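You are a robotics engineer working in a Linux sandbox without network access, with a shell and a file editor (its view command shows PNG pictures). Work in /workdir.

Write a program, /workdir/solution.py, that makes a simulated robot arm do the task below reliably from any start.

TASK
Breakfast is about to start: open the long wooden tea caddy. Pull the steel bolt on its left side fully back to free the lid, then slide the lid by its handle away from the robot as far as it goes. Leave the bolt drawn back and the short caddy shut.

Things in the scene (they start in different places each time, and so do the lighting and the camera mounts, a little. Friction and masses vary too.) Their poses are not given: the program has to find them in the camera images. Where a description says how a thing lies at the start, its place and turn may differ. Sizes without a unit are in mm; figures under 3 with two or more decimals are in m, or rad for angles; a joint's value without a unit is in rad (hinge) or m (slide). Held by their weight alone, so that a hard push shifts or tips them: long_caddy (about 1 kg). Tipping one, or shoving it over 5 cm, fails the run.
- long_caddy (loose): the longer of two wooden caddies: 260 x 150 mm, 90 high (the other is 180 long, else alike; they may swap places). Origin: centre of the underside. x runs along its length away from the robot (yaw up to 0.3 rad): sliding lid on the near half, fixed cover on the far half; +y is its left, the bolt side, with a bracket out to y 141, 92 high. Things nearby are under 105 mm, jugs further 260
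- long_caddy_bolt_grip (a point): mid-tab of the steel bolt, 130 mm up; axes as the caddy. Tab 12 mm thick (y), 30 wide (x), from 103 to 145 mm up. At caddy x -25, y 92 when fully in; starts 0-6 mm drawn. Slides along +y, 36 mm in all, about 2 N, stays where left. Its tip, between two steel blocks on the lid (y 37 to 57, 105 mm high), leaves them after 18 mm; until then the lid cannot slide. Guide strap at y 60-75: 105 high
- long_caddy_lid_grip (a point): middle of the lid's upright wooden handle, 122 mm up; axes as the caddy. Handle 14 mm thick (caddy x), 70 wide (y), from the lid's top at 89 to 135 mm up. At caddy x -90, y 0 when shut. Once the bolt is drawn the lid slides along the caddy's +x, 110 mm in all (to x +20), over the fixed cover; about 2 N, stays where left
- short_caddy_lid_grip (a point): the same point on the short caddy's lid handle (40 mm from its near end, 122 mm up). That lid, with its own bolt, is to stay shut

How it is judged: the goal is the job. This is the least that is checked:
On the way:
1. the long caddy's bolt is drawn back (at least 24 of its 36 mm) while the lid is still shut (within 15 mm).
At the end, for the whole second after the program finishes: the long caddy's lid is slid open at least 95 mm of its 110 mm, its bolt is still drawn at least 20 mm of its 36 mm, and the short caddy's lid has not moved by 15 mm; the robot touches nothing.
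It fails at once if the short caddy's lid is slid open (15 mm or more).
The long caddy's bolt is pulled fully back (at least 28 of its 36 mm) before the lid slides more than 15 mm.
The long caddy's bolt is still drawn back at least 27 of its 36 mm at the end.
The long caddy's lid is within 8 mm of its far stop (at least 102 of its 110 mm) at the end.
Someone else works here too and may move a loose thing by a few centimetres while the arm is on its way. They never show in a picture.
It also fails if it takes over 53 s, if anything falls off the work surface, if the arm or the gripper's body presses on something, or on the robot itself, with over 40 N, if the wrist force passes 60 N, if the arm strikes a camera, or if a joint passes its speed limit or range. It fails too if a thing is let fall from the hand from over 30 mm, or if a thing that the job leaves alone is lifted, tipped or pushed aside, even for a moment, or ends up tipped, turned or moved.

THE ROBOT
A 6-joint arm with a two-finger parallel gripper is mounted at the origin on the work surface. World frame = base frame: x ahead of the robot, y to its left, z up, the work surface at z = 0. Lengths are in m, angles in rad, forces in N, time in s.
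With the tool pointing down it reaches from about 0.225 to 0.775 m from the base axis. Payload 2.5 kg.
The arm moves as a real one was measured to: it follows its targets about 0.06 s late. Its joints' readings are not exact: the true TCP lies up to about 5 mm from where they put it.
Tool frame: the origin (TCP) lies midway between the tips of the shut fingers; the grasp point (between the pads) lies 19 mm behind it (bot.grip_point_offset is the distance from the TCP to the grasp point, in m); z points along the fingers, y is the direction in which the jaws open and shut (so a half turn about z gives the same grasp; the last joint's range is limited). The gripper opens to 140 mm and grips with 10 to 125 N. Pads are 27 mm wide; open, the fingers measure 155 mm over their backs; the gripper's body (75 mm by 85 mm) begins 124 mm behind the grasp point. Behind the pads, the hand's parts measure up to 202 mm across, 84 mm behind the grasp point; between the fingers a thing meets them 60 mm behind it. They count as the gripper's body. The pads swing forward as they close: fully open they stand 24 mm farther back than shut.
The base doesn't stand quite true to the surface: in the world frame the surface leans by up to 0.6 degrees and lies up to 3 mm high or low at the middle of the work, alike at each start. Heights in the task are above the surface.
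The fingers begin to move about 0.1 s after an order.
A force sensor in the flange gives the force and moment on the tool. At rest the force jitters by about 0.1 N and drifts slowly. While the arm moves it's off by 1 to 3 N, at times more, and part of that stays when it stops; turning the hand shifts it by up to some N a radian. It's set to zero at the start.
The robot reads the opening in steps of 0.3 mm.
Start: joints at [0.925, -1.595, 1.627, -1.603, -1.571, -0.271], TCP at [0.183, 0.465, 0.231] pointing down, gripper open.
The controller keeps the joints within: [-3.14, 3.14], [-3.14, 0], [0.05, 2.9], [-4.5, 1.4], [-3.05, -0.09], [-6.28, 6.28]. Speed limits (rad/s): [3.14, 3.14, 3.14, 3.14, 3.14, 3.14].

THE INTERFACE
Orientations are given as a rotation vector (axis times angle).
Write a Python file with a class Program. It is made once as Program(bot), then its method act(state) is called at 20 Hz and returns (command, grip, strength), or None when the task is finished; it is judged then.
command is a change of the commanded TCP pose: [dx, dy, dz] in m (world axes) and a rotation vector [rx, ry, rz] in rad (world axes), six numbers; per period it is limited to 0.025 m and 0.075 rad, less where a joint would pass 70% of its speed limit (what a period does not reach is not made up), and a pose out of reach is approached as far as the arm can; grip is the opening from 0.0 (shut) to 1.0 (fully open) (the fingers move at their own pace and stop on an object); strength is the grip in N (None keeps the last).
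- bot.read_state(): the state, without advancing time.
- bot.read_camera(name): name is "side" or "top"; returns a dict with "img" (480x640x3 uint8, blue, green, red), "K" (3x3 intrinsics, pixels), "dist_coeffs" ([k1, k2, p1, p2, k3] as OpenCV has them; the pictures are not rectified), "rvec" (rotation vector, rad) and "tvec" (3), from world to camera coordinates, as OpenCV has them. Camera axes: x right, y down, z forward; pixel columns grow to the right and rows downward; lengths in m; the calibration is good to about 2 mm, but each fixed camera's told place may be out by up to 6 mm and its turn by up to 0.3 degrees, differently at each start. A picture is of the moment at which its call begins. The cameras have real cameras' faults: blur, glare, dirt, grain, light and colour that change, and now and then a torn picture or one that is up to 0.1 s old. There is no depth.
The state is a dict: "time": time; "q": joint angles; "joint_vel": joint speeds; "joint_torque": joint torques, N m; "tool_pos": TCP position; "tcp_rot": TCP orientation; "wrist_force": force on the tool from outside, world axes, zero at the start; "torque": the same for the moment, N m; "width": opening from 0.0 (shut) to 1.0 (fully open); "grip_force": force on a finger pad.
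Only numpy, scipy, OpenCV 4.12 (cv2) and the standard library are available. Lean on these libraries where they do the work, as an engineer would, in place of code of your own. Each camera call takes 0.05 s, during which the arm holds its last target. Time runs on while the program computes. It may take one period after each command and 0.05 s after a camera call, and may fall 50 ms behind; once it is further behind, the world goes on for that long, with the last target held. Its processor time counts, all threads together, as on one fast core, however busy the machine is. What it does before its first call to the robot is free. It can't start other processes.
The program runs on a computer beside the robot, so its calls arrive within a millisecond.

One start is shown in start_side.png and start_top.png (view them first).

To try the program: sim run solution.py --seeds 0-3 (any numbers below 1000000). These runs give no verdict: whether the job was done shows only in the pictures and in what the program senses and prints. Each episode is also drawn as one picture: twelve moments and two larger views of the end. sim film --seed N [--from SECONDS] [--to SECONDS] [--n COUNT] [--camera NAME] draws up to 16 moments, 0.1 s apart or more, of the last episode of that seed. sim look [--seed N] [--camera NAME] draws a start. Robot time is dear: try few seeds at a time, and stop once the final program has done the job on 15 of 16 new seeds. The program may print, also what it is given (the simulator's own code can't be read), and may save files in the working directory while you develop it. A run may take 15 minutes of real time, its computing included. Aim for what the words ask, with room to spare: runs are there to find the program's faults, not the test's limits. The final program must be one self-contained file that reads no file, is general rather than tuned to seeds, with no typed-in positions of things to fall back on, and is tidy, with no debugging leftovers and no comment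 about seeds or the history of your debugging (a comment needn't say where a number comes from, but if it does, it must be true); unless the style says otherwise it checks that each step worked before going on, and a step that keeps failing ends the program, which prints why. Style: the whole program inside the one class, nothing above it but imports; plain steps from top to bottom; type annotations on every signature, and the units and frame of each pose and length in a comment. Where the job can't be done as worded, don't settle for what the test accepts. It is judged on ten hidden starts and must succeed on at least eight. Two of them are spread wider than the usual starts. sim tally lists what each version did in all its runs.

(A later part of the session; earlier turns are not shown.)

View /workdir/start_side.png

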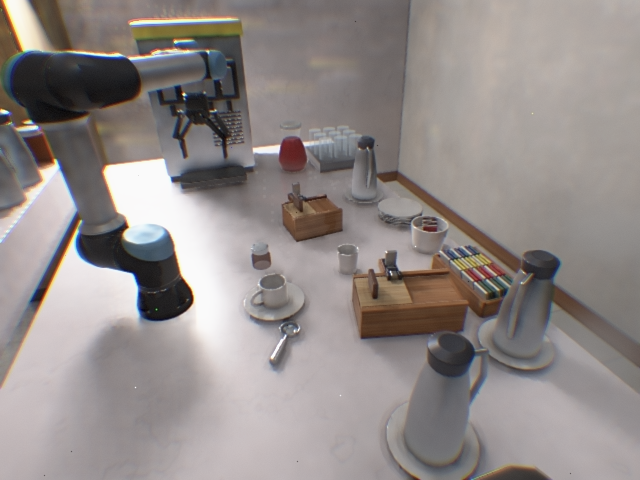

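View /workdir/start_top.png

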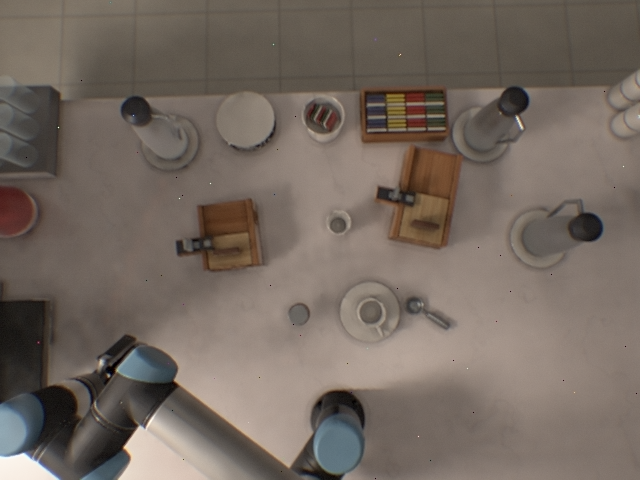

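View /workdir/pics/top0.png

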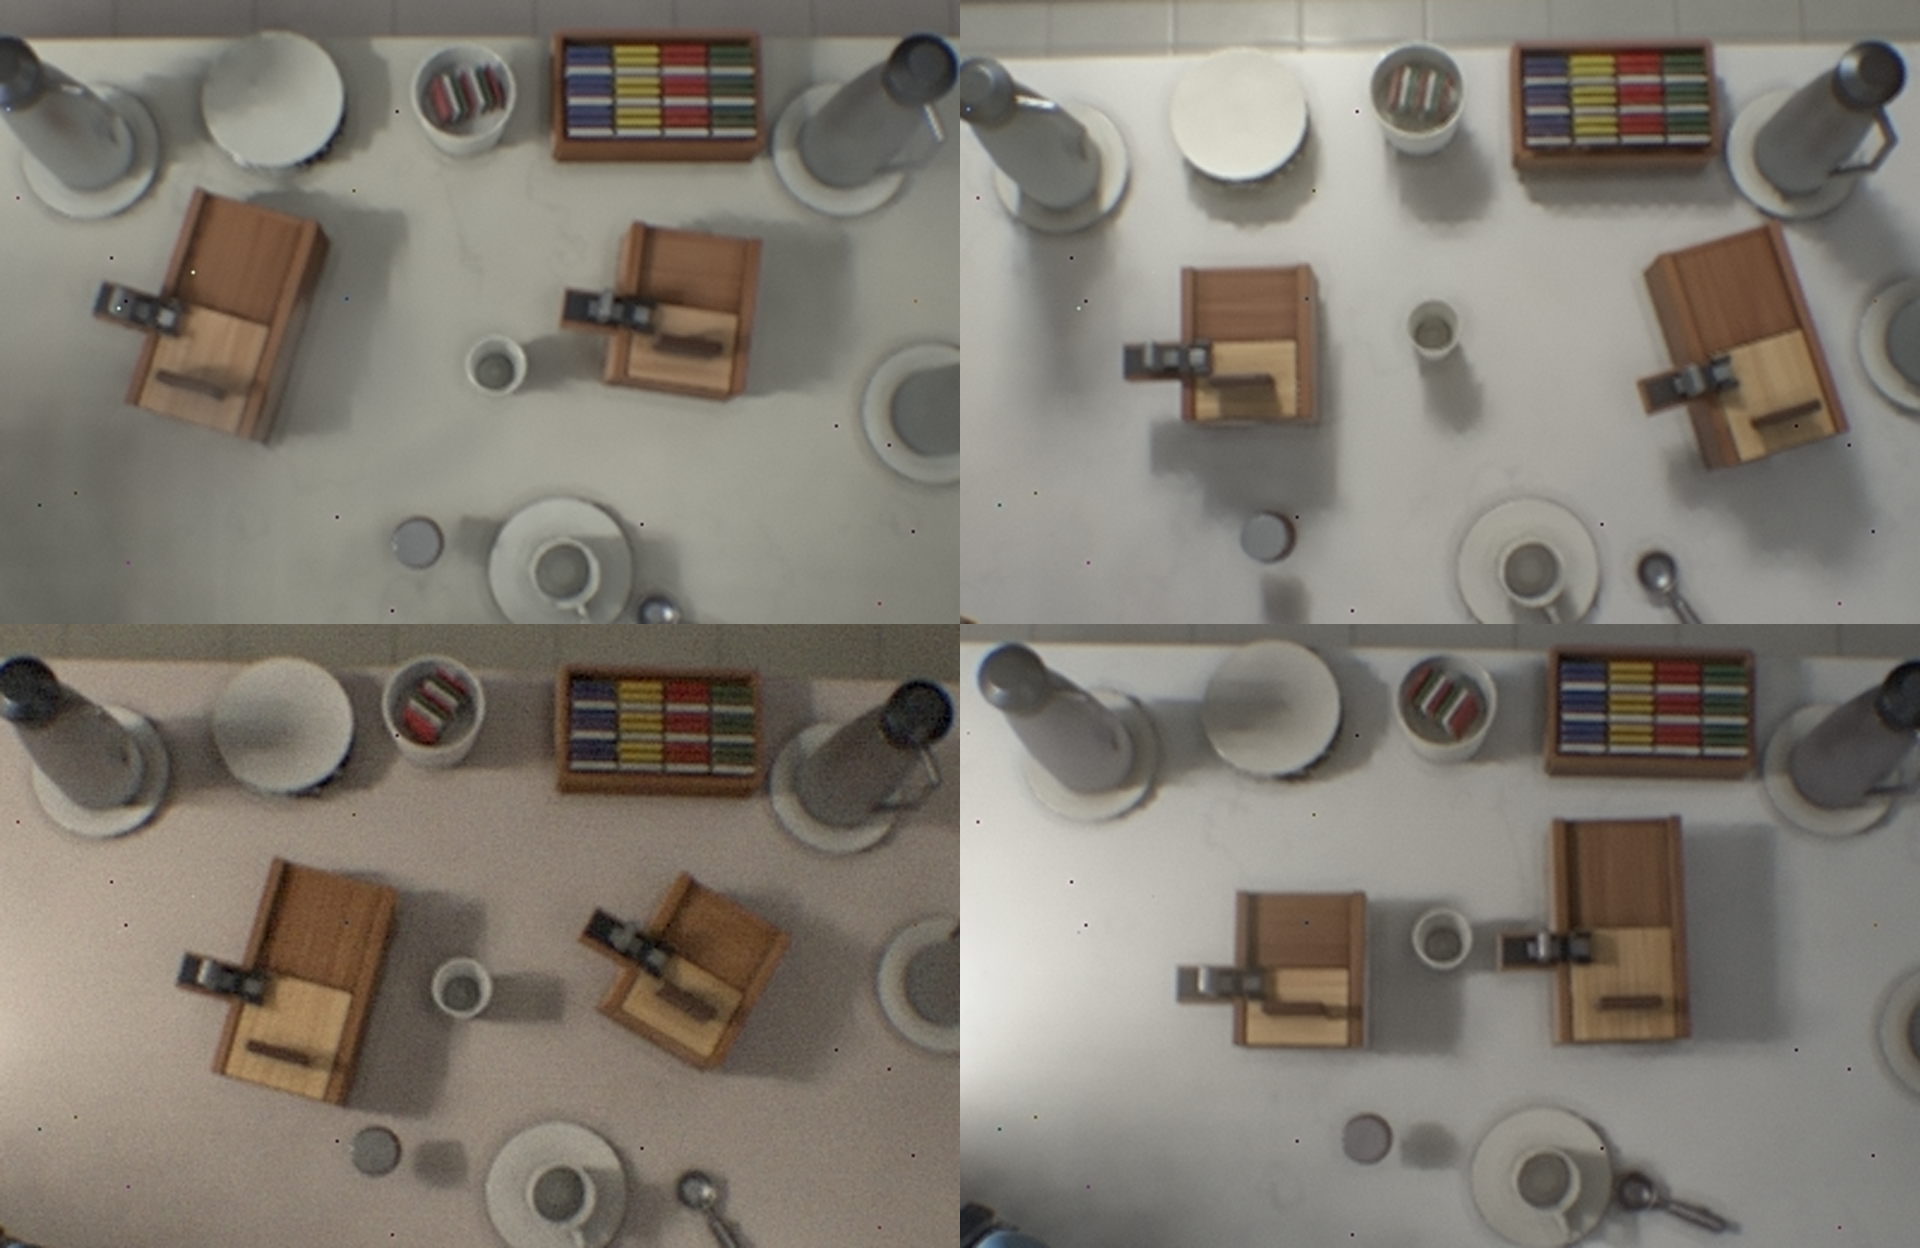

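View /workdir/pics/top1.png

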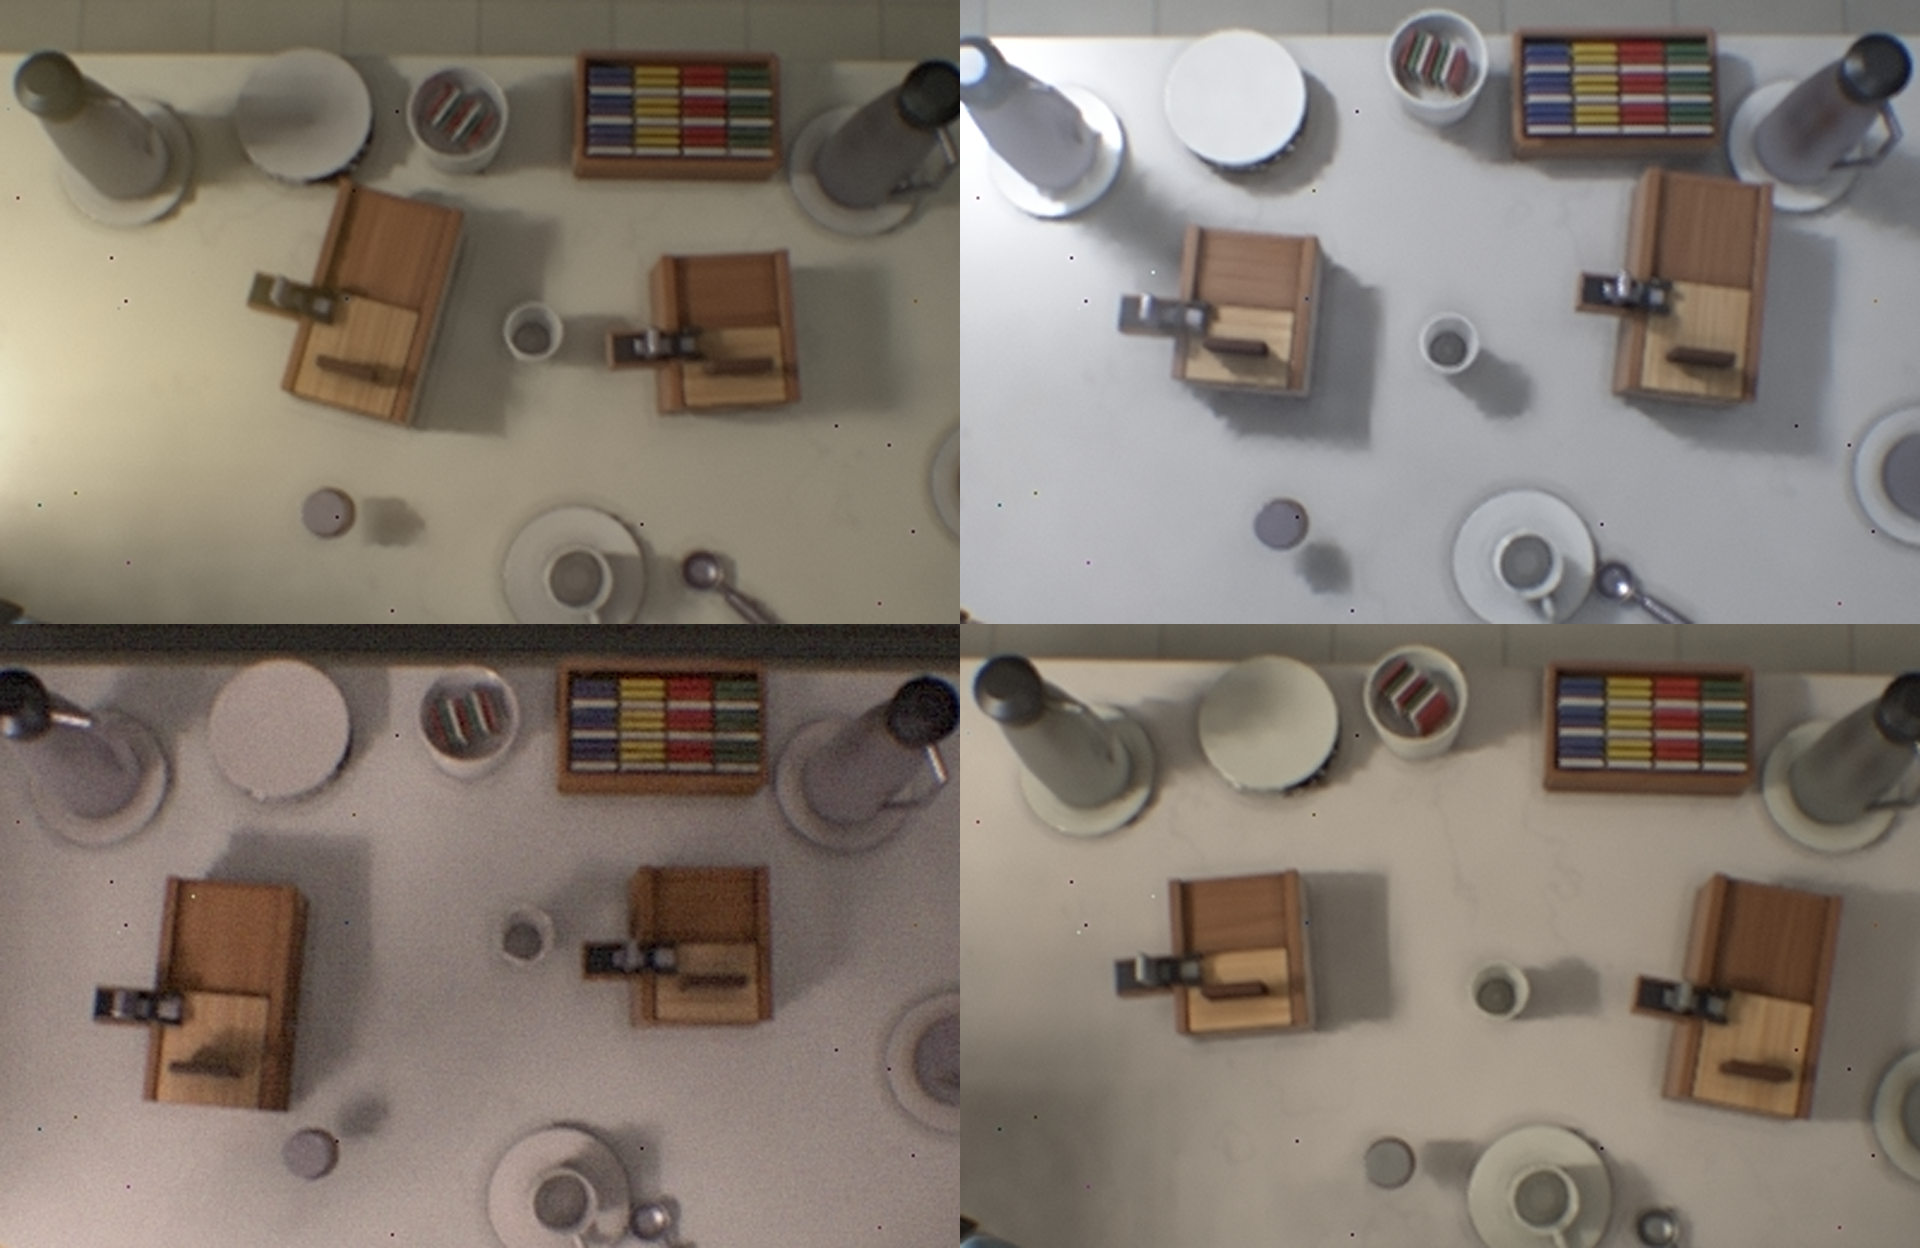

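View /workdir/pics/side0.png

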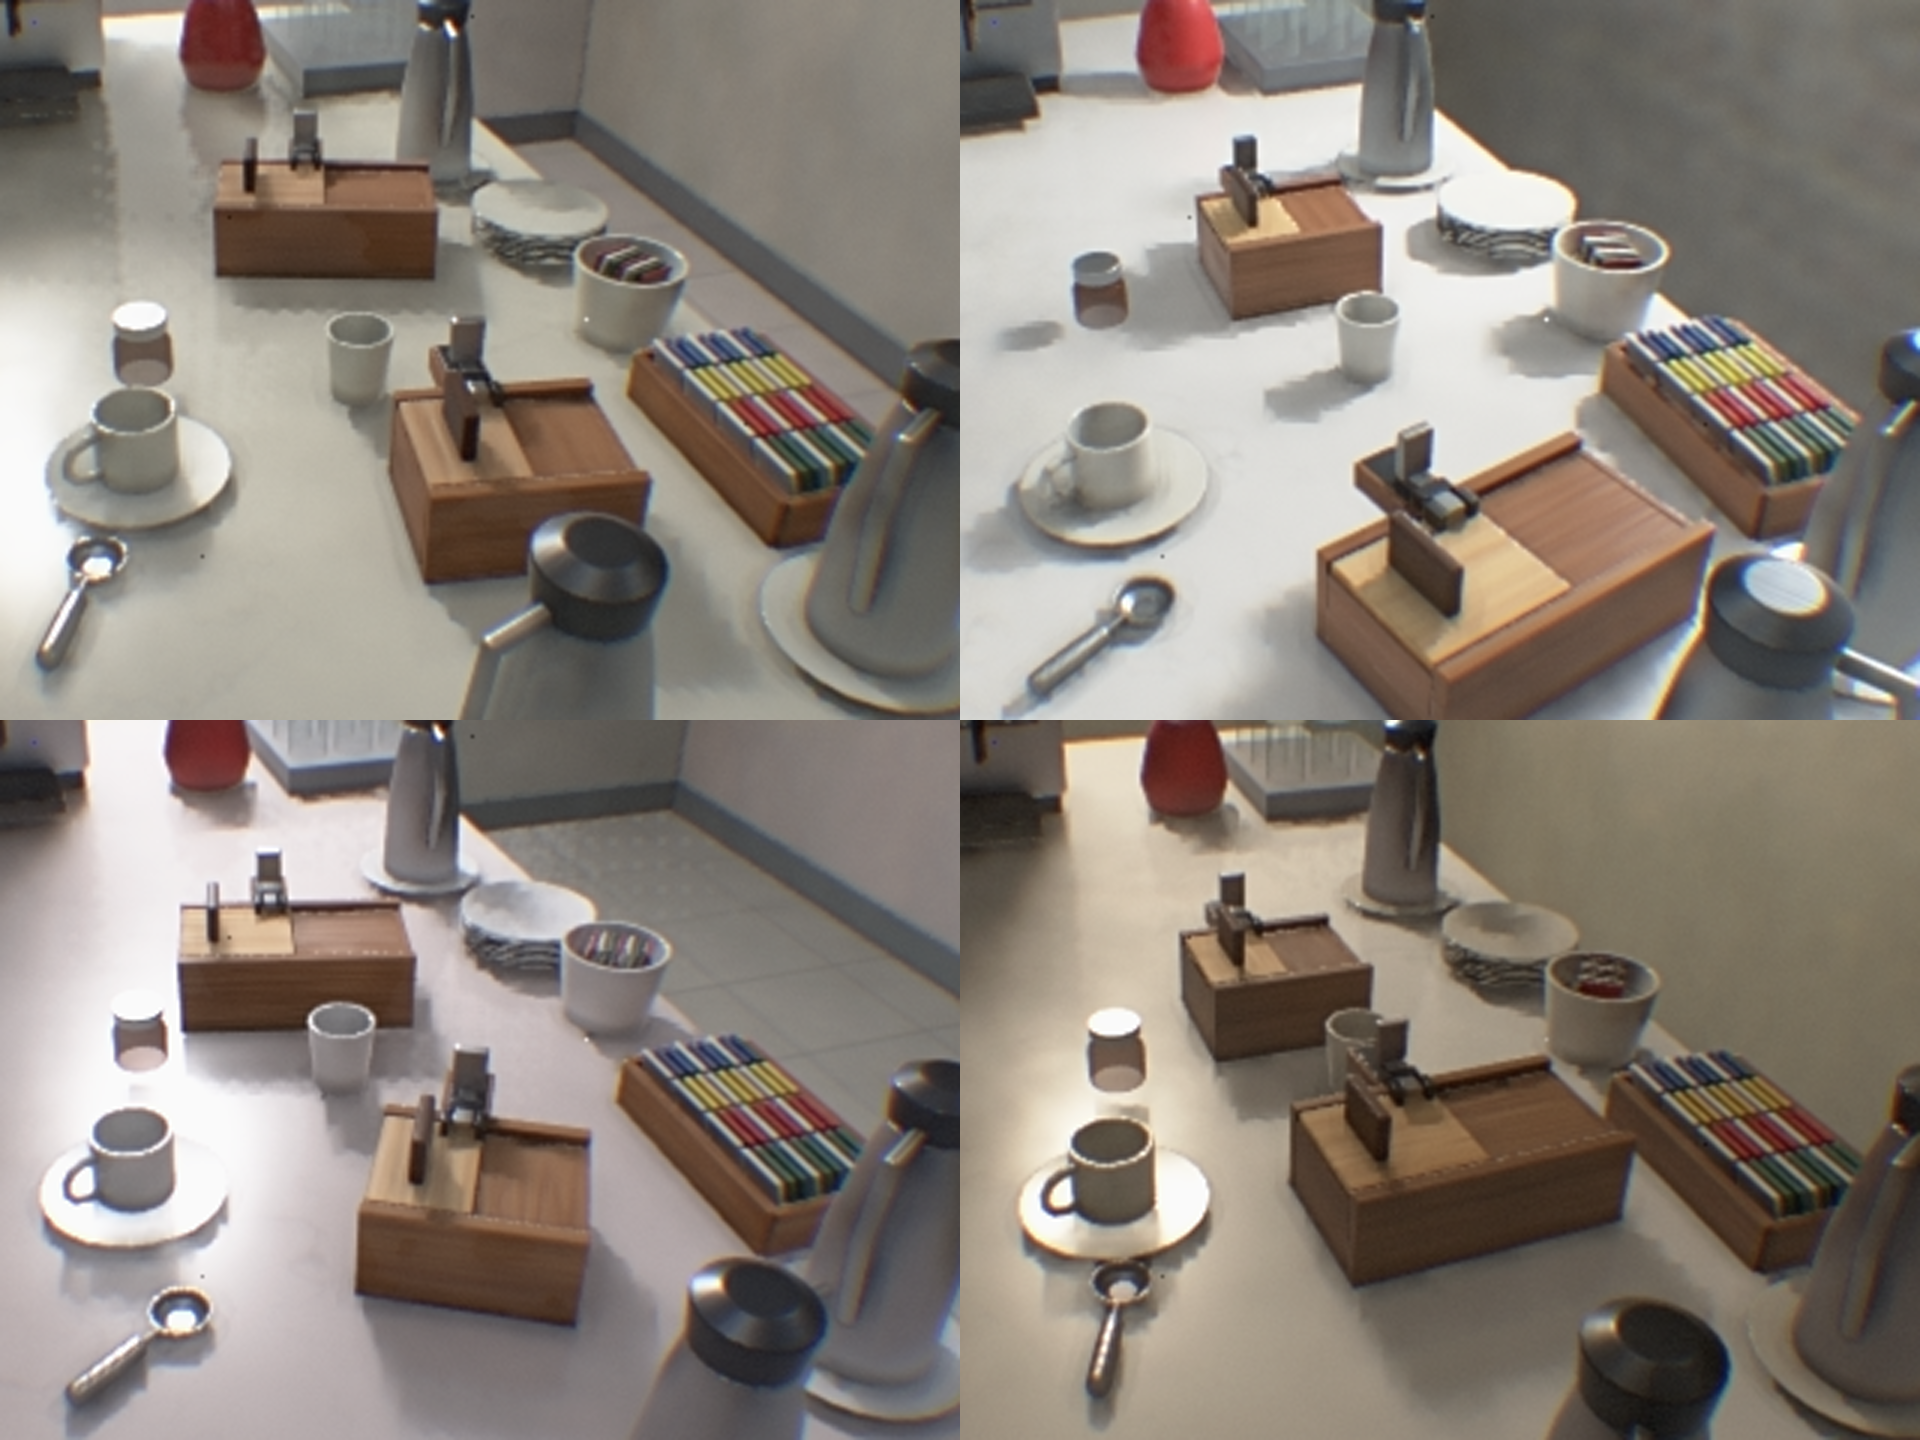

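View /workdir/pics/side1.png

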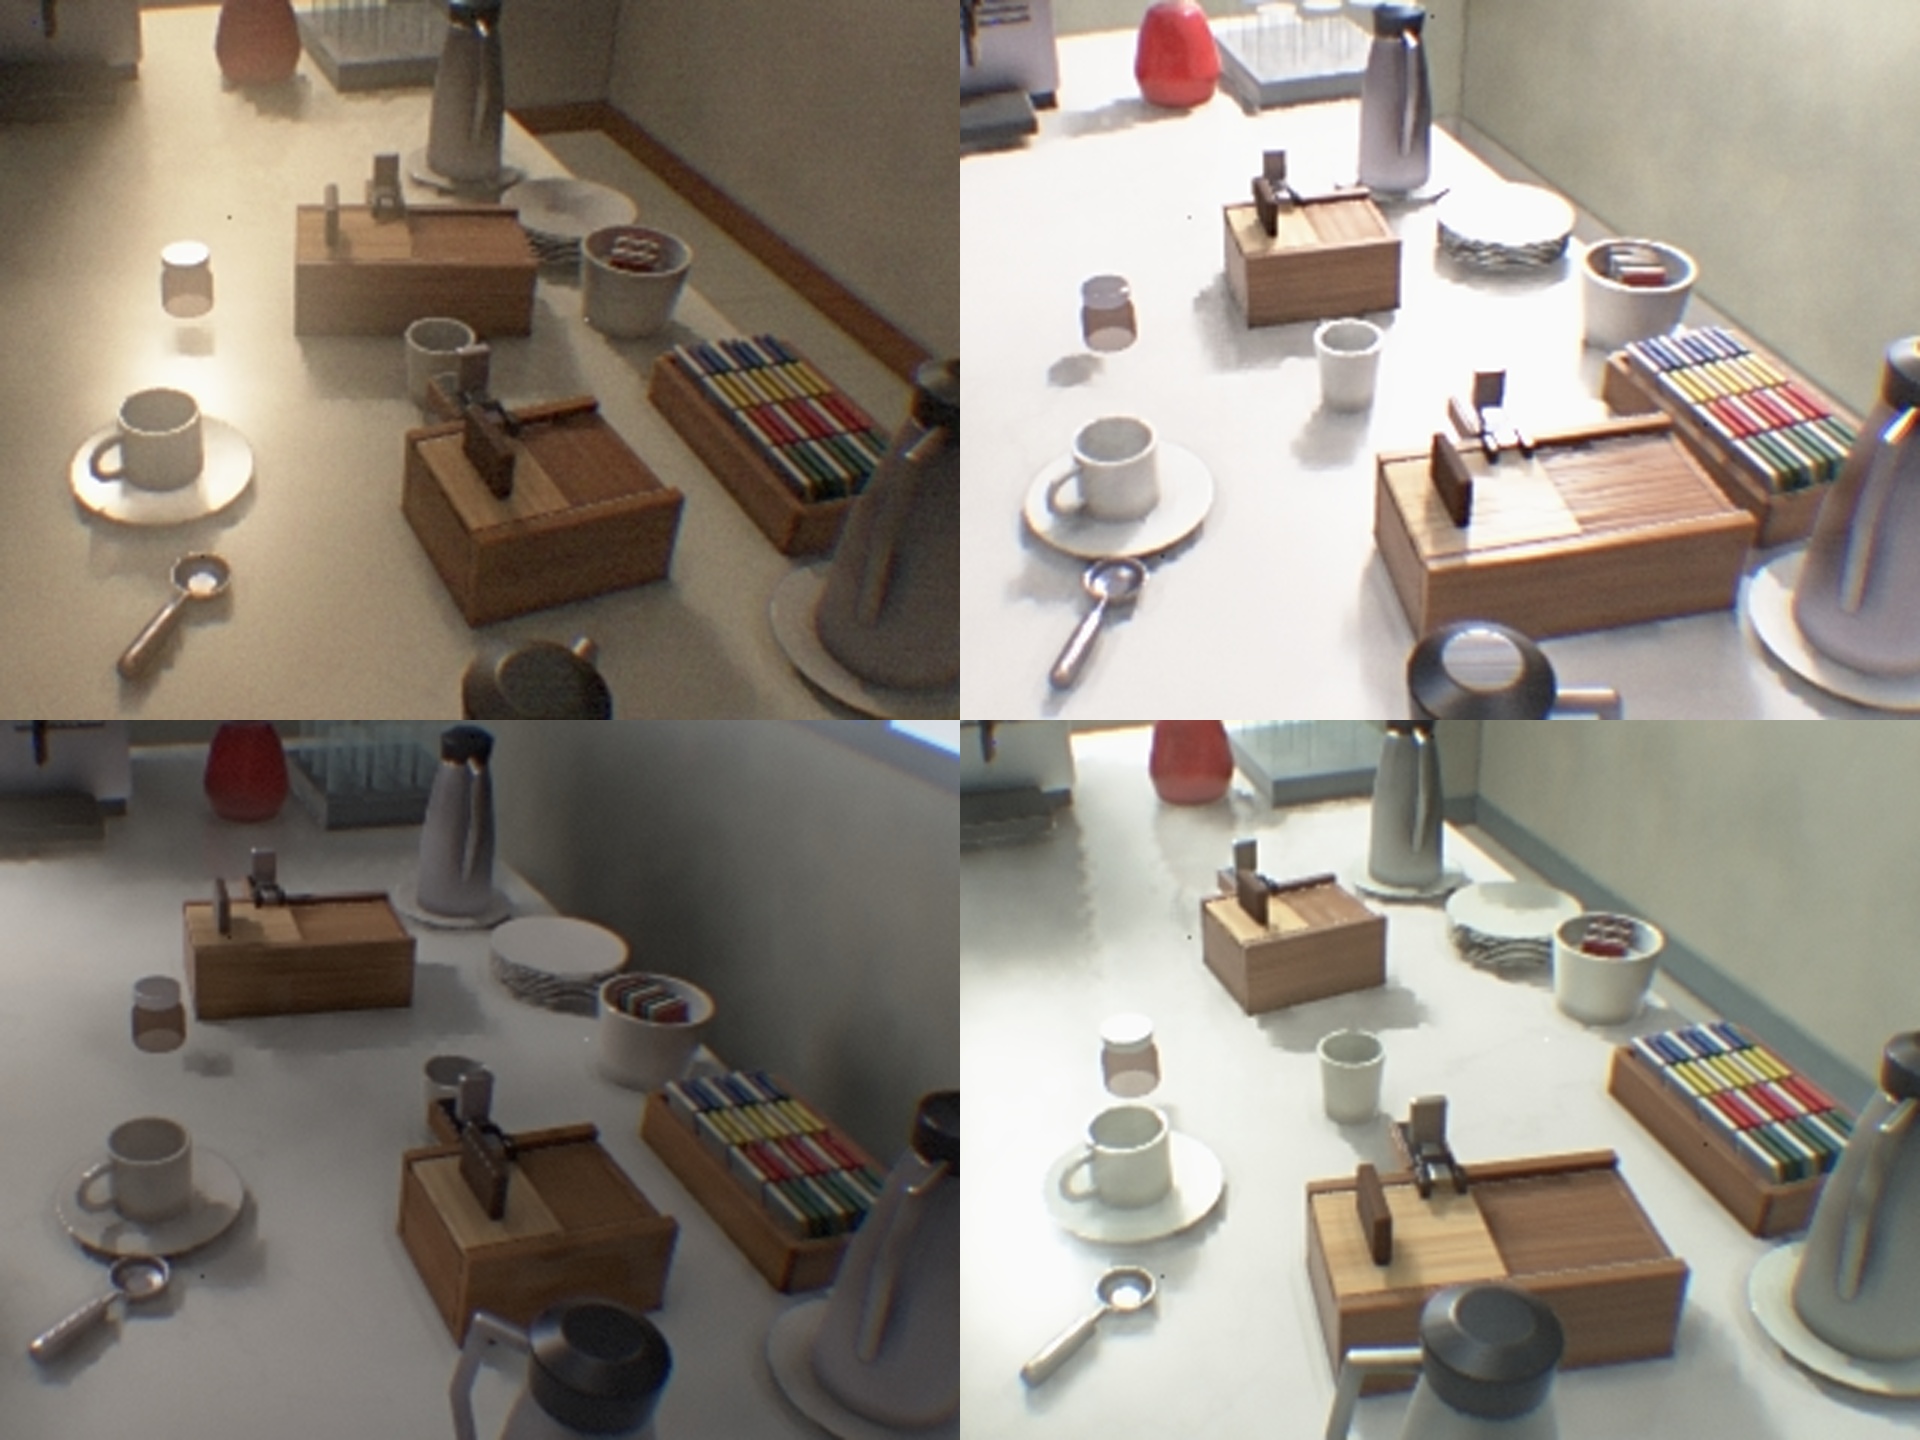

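```bash
cd /workdir; cat > coarse.py <<'E'
import pickle,cv2,numpy as np,time
from scipy.spatial.transform import Rotation as Ro
def view(shots):
    s=shots[0]
    img=np.median([x['img'] for x in shots[:3]],axis=0).astype(np.float32)
    img=cv2.undistort(img,s['K'],s['dist_coeffs'])
    R=cv2.Rodrigues(s['rvec'])[0]
    return dict(img=img,P=s['K']@np.c_[R,s['tvec']],eye=-R.T@s['tvec'])
def plan(v,pose,x0,x1,y0,y1,z,step):
    c,s=np.cos(pose[2]),np.sin(pose[2])
    T=np.array([[c,-s,pose[0]],[s,c,pose[1]],[0,0,z],[0,0,1]])@np.array([[step,0,x0],[0,step,y0],[0,0,1]])
    return cv2.warpPerspective(v['img'],v['P']@T,(round((x1-x0)/step)+1,round((y1-y0)/step)+1),flags=cv2.INTER_CUBIC|cv2.WARP_INVERSE_MAP).clip(0,255)
def coarse(v):
    st=.004
    im=np.log(plan(v,(0,0,0),.1,1.,-.65,.65,.09,st)+8)
    w=im[...,2]-im[...,0]; w=np.clip((w-np.median(w))/.35,0,1)
    out=[]
    g=np.arange(-45,46)*st; X,Y=np.meshgrid(g,g)
    for yaw in np.arange(-.6,.61,.04):
        x=X*np.cos(yaw)+Y*np.sin(yaw); y=-X*np.sin(yaw)+Y*np.cos(yaw)
        ins=(abs(x)<.13)&(abs(y)<.075); ring=(abs(x)<.15)&(abs(y)<.1)&~ins
        ins&=~((abs(x+.025)<.02)&(y>.037))
        r=cv2.matchTemplate(w,(ins/ins.sum()-.5*ring/ring.sum()).astype(np.float32),cv2.TM_CCORR)
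        _,m,_,l=cv2.minMaxLoc(r); cv2.circle(r,l,35,0,-1)
        out.append((m,.1+(l[0]+45)*st,-.65+(l[1]+45)*st,yaw,r.max()))
    return max(out),max(o[4] for o in out)
if __name__=='__main__':
    L=[]
    for i in range(8):
        d=pickle.load(open(f'data/s{i}.pkl','rb')); v=view(d['top']); t=time.time(); b,sec=coarse(v)
        print(i,np.round(b,3),round(sec,2),time.time()-t,v['eye'],view(d['side'])['eye'])
        im=plan(v,b[1:4],-.16,.16,-.11,.17,.09,.0005); im=(im*150/np.median(im)).clip(0,255)
        for k in range(20,640,100): im[::6,k]=(0,255,0)
        for k in range(20,560,100): im[k,::6]=(0,255,0)
        L.append(im[::-1])
    L.append(np.mean(L,0))
    cv2.imwrite('pics/r.png',np.vstack([np.hstack(L[3*k:3*k+3]) for k in range(3)]).astype(np.uint8))
E
python3 coarse.py
```

View /workdir/pics/r.png

```text
0 [ 0.824  0.588  0.282 -0.32   0.617] 0.63 0.055451154708862305 [ 0.37298769 -0.00893867  1.23399759] [ 0.19468994 -0.95676492  0.65382925]
1 [ 0.849  0.54  -0.346  0.28   0.562] 0.62 0.03813815116882324 [3.54655837e-01 1.14372179e-03 1.25584255e+00] [ 0.19394329 -0.94221958  0.66944032]
2 [ 0.89   0.536  0.194 -0.24   0.599] 0.68 0.042153120040893555 [0.36594266 0.01756368 1.26281849] [ 0.1910616  -0.9393198   0.69167318]
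3 [ 0.916  0.58  -0.178  0.04   0.616] 0.62 0.04369640350341797 [0.38001984 0.00157589 1.26134012] [ 0.17423875 -0.93291702  0.65477181]
4 [ 0.878  0.604  0.142 -0.24   0.578] 0.62 0.048923492431640625 [ 0.35720691 -0.01119163  1.25680819] [ 0.20927945 -0.97060032  0.68349905]
5 [ 0.858  0.604 -0.298 -0.16   0.551] 0.57 0.03683972358703613 [0.36639587 0.01246861 1.24565433] [ 0.17628202 -0.94480399  0.67345663]
6 [ 0.87   0.524  0.282 -0.04   0.634] 0.64 0.06767868995666504 [ 0.3932765  -0.01350018  1.24771124] [ 0.19491698 -0.95482347  0.66736102]
7 [ 0.897  0.524 -0.334 -0.16   0.584] 0.63 0.04316902160644531 [ 0.35370112 -0.00757542  1.23853517] [ 0.17703343 -0.96056424  0.67357621]
```

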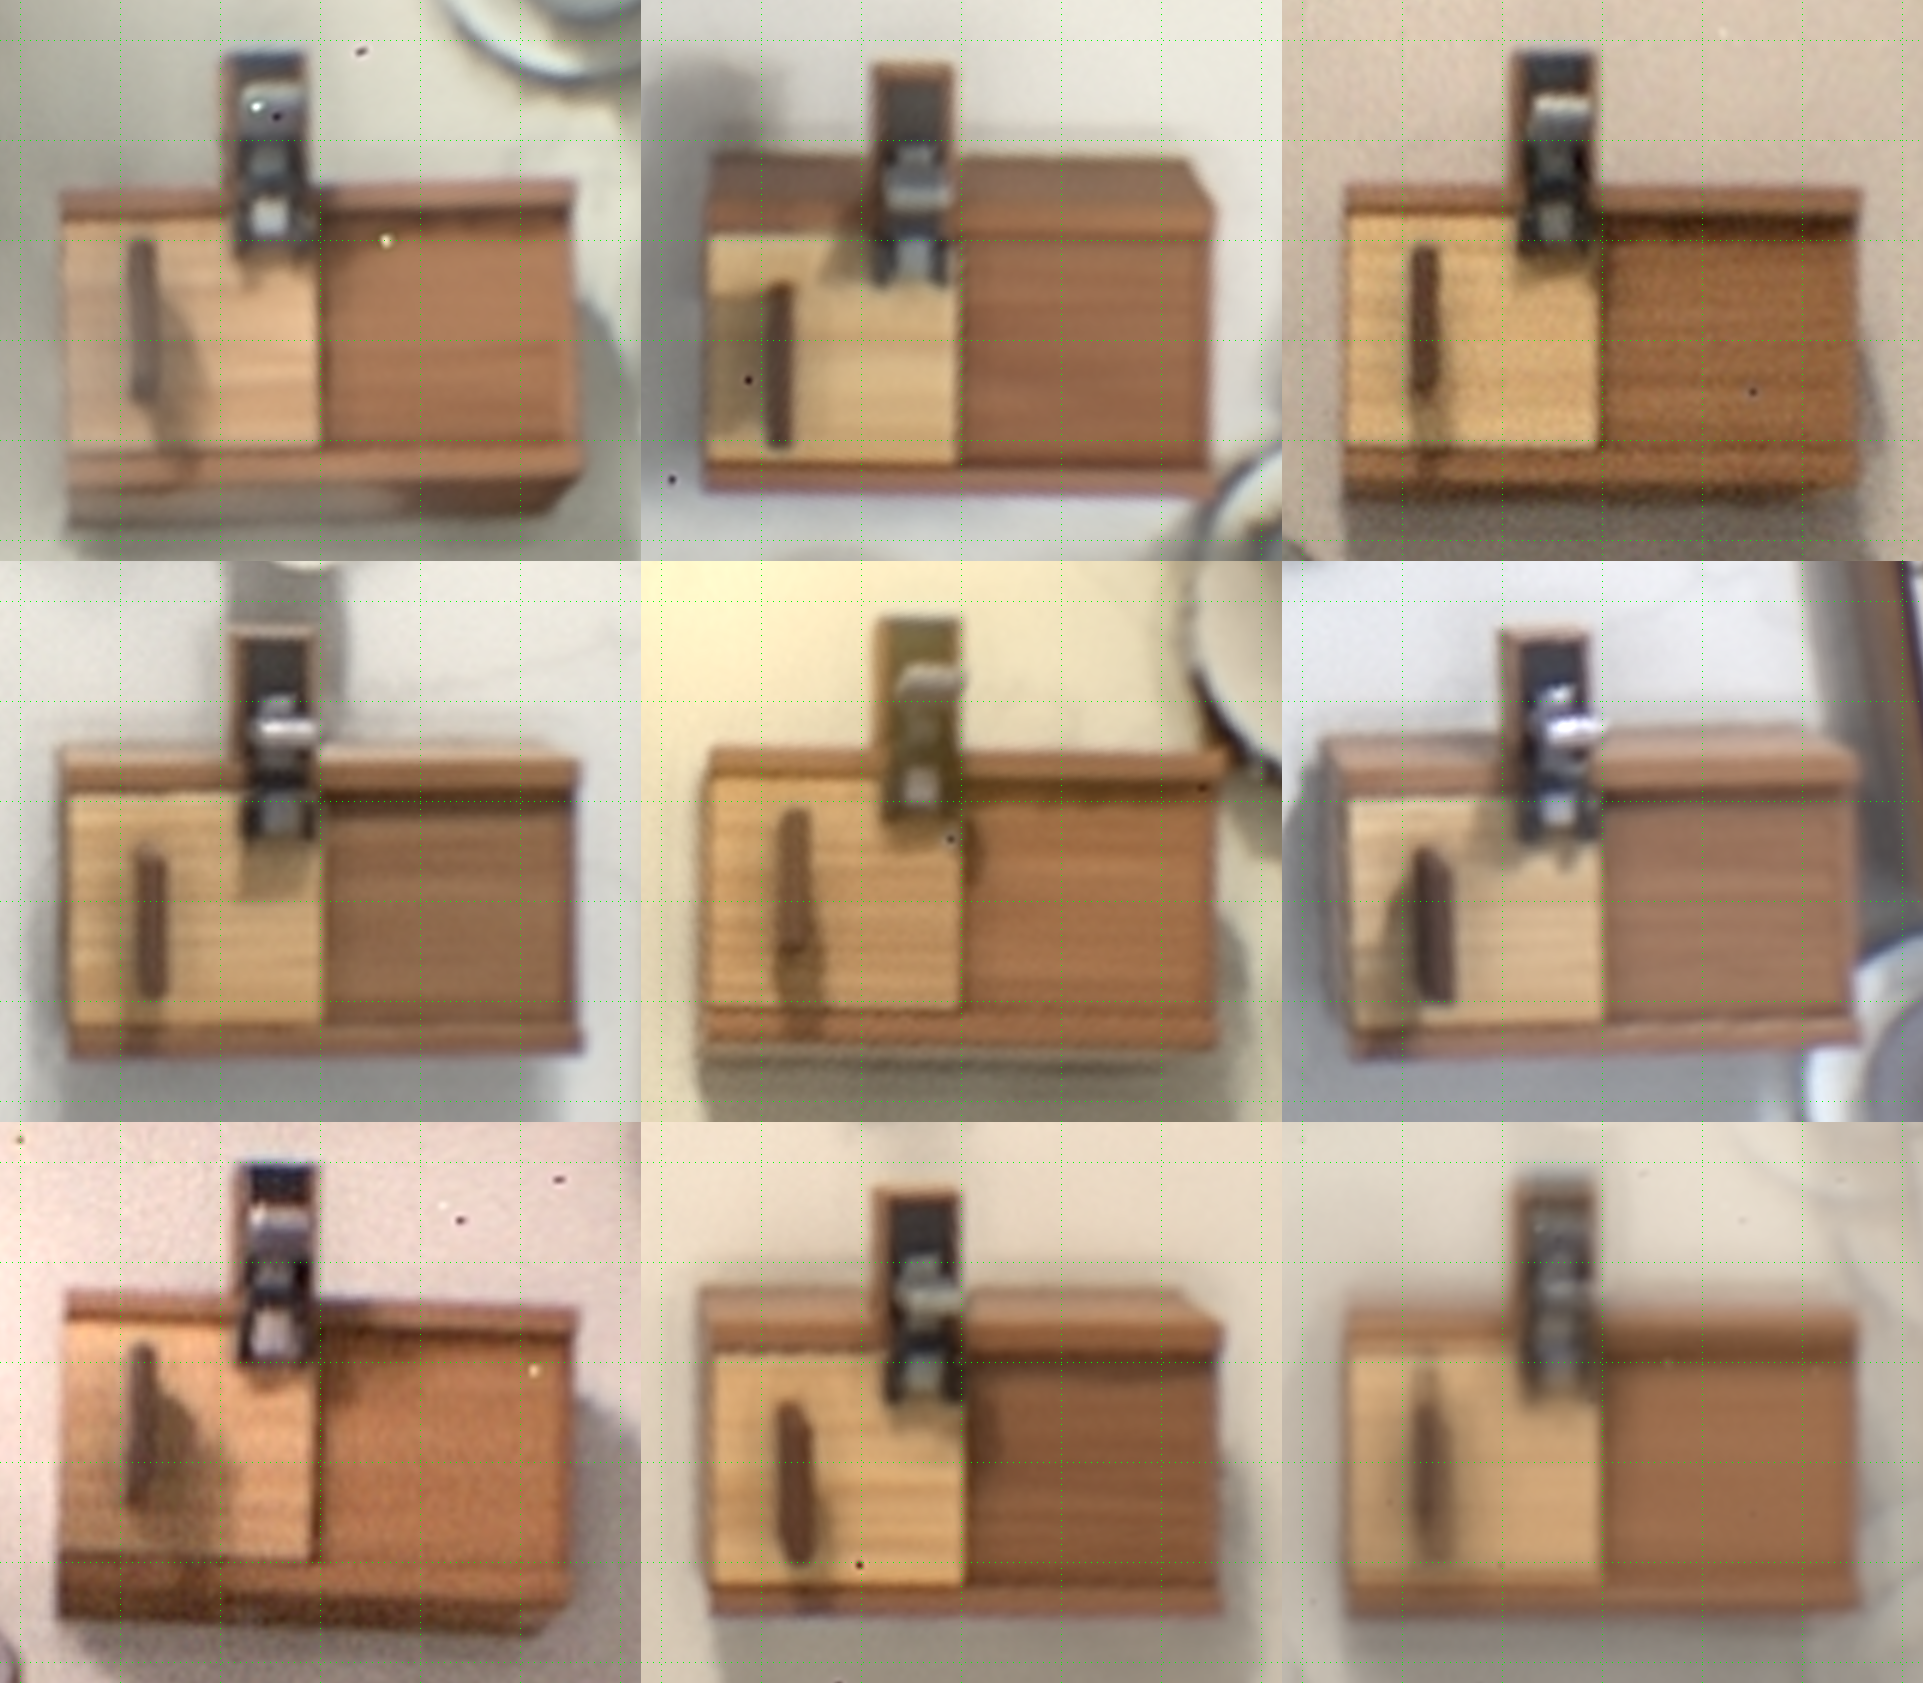

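```bash
cd /workdir; cat > vis.py <<'E'
import cv2, numpy as np
from scipy.optimize import minimize
from scipy.spatial.transform import Rotation
class V:
    TABLE, WOOD, PALE, DARK, IRON, STEEL = range(6)
    COLOURS = np.array([[190,190,190],[65,100,155],[110,160,205],[50,65,95],[60,60,60],[125,125,125]],float)
    BOXES = np.array([
        [-130,-75,0,130,75,80,WOOD,0,0],
        [-130,-75,80,130,-58,90,WOOD,0,0],
        [-130,58,80,130,75,90,WOOD,0,0],
        [-46,75,72,-4,141,90,WOOD,0,0],
        [-42,75,90,-8,139,92,IRON,0,0],
        [-44,60,90,-6,75,105,IRON,0,0],
        [-129,-58,80,0,58,89,PALE,1,0],
        [-97,-35,89,-83,35,135,DARK,1,0],
        [-44,37,89,-6,57,105,IRON,1,0],
        [-40,86,103,-10,98,145,STEEL,0,1]])
    def view(self,shots):
        s=shots[0]
        img=np.median([x['img'] for x in shots[:3]],axis=0).astype(np.float32)
        img=cv2.undistort(img,s['K'],s['dist_coeffs'])
        R=cv2.Rodrigues(s['rvec'])[0]
        light=cv2.blur(img,(15,15)).mean(axis=2,keepdims=True)+10
        sm=cv2.GaussianBlur(img,(0,0),.6)
        return dict(img=img,P=s['K']@np.c_[R,s['tvec']],eye=-R.T@s['tvec'],
          grad=[cv2.Sobel(sm,cv2.CV_32F,a,1-a,scale=1/8)/light for a in (1,0)])
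    def project(self,view,poses,pts):
        poses=np.atleast_2d(poses)
        T=np.tile(np.eye(4),(len(poses),1,1))
        T[:,:3,:3]=Rotation.from_rotvec(poses*[0,0,1]).as_matrix(); T[:,:2,3]=poses[:,:2]
        h=np.c_[pts,np.ones(len(pts))]@(view['P']@T).transpose(0,2,1)
        return (h[...,:2]/h[...,2:]).astype(np.float32)
    def outline(self,view,pose,lid,bolt):
        B=self.BOXES
        sh=np.c_[B[:,7]*lid,B[:,8]*bolt,np.zeros(len(B))]
        lo,hi=B[:,:3]/1000+sh,B[:,3:6]/1000+sh
        eye=Rotation.from_rotvec([0,0,-pose[2]]).apply(view['eye']-[*pose[:2],0])
        pts,al,own=[],[],[]
        for b in range(len(B)):
            for c in np.ndindex(2,2,2):
                for ax in range(3):
                    if c[ax]==0:
                        L=hi[b,ax]-lo[b,ax]; n=int(L/.005); e=np.eye(3)[ax]
                        pts+=list(np.where(c,hi[b],lo[b])+np.outer((np.arange(n)+.5)/max(n,1)*L,e)); al+=[e]*n; own+=[b]*n
        pts,al,own=np.array(pts),np.array(al),np.array(own)
        side=np.cross(al,pts-eye); side*=.002/np.linalg.norm(side,axis=1,keepdims=True)
        def cast(p):
            d=(p-eye)[:,None]
            a,b=(lo-eye)/d,(hi-eye)/d
            t0,t1=np.minimum(a,b).max(2),np.maximum(a,b).min(2)
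            t=np.where(t0<t1,t0,np.inf)
            return t.min(1),np.where(np.isfinite(t.min(1)),B[t.argmin(1),6],0)
        m1,m0=cast(pts+side)[1],cast(pts-side)[1]
        k=(m1!=m0)&(cast(pts)[0]>.999)
        pts,side=pts[k],side[k]
        w=self.COLOURS[m1[k]]-self.COLOURS[m0[k]]; w/=np.linalg.norm(w,axis=1,keepdims=True)
        n=(self.project(view,pose,pts+side)-self.project(view,pose,pts))[0]; n/=np.linalg.norm(n,axis=1,keepdims=True)
        return dict(pts=pts,w=n[:,:,None]*w[:,None,:],own=own[k])
    def resp(self,view,o,poses):
        px=self.project(view,poses,o['pts'])
        g=sum(np.einsum('pnc,nc->pn',cv2.remap(view['grad'][a],px,None,cv2.INTER_LINEAR),o['w'][:,a]) for a in (0,1))
        return g/(abs(g)+.2)
    def fit(self,views,offs,pose,lid,bolt,span):
        for sp,st in ((span,(.004,.004,.03)),((.005,.005,.03),(.001,.001,.006)),((.001,.001,.006),(.00033,.00033,.002))):
            g=np.stack(np.meshgrid(*[np.arange(-round(a/b),round(a/b)+1)*b for a,b in zip(sp,st)]),-1).reshape(-1,3)
            sc=np.mean([self.resp(v,self.outline(v,pose+o,lid,bolt),pose+o+g).mean(1) for v,o in zip(views,offs)],0)
            pose=pose+g[sc.argmax()]
        return pose,sc.max()
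    def draw(self,v,pose,lid,bolt,Z=4):
        o=self.outline(v,pose,lid,bolt); px=self.project(v,pose,o['pts'])[0]; r=self.resp(v,o,pose)[0]
        c=self.project(v,pose,np.array([[0,.02,.07]]))[0,0].round().astype(int)-[80,60]
        im=v['img'][c[1]:c[1]+120,c[0]:c[0]+160]; im=cv2.resize((im*150/np.median(im)),None,fx=Z,fy=Z,interpolation=cv2.INTER_CUBIC).clip(0,255).astype(np.uint8)
        for p,q in zip(px,r): cv2.circle(im,tuple(((p-c+.5)*Z-.5).round().astype(int).tolist()),1,(0,255,0) if q>.15 else (0,0,255),-1)
        return im
if __name__=='__main__':
    import pickle,time,coarse
    s=V();L=[]
    for i in range(8):
        d=pickle.load(open(f'data/s{i}.pkl','rb')); t,sd=s.view(d['top']),s.view(d['side'])
        p0=np.array(coarse.coarse(t)[0][1:4]); t0=time.time()
        p,a=s.fit([t],[0],p0,0,.003,(.02,.02,.12)); q,b=s.fit([sd],[0],p,0,.003,(.02,.032,.03))
        bs=np.arange(-6,43,2)/1000; bb=[]
        for v,pp in((t,p),(sd,q)):
            r=[]
            for x in bs:
                o=s.outline(v,pp,0,x); r.append(s.resp(v,o,pp)[0][o['own']==9].mean())
            bb+=[bs[np.argmax(r)],round(max(r),2)]
        print(i,p.round(4),round(a,2),((q-p)*1000).round(1),round(b,2),round(time.time()-t0,2),np.array(bb))
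        L+=[s.draw(t,p,0,.003,3),s.draw(sd,q,0,.003,3)]
    cv2.imwrite('pics/r.png',np.vstack([np.hstack(L[4*k:4*k+4]) for k in range(4)]))
E
python3 vis.py
```

View /workdir/pics/r.png

```text
0 [ 0.5893  0.286  -0.298 ] 0.37 [ -9.3 -12.3  -2. ] 0.49 0.99 [ 0.02   0.23  -0.006  0.34 ]
1 [ 0.5397 -0.3507  0.268 ] 0.44 [  8.  -20.7  14. ] 0.33 1.01 [-0.006  0.36   0.     0.3  ]
2 [ 0.536   0.1973 -0.254 ] 0.47 [ 0.3 -2.3 10. ] 0.5 0.99 [0.006 0.31  0.    0.45 ]
3 [ 0.584 -0.183  0.044] 0.37 [-3. -6.  4.] 0.37 0.88 [0.    0.36  0.008 0.16 ]
4 [ 0.6077  0.1427 -0.262 ] 0.33 [ -7. -19.   4.] 0.37 0.83 [0.004 0.33  0.002 0.38 ]
5 [ 0.606 -0.301 -0.134] 0.33 [ -3. -18.   6.] 0.23 0.77 [0.01  0.29  0.008 0.13 ]
6 [ 0.523  0.291 -0.074] 0.46 [  7.    1.7 -20. ] 0.44 0.94 [ 0.002  0.18  -0.004  0.31 ]
7 [ 0.5283 -0.338  -0.158 ] 0.44 [-6.  -5.3 -6. ] 0.39 0.84 [0.002 0.37  0.002 0.26 ]
```

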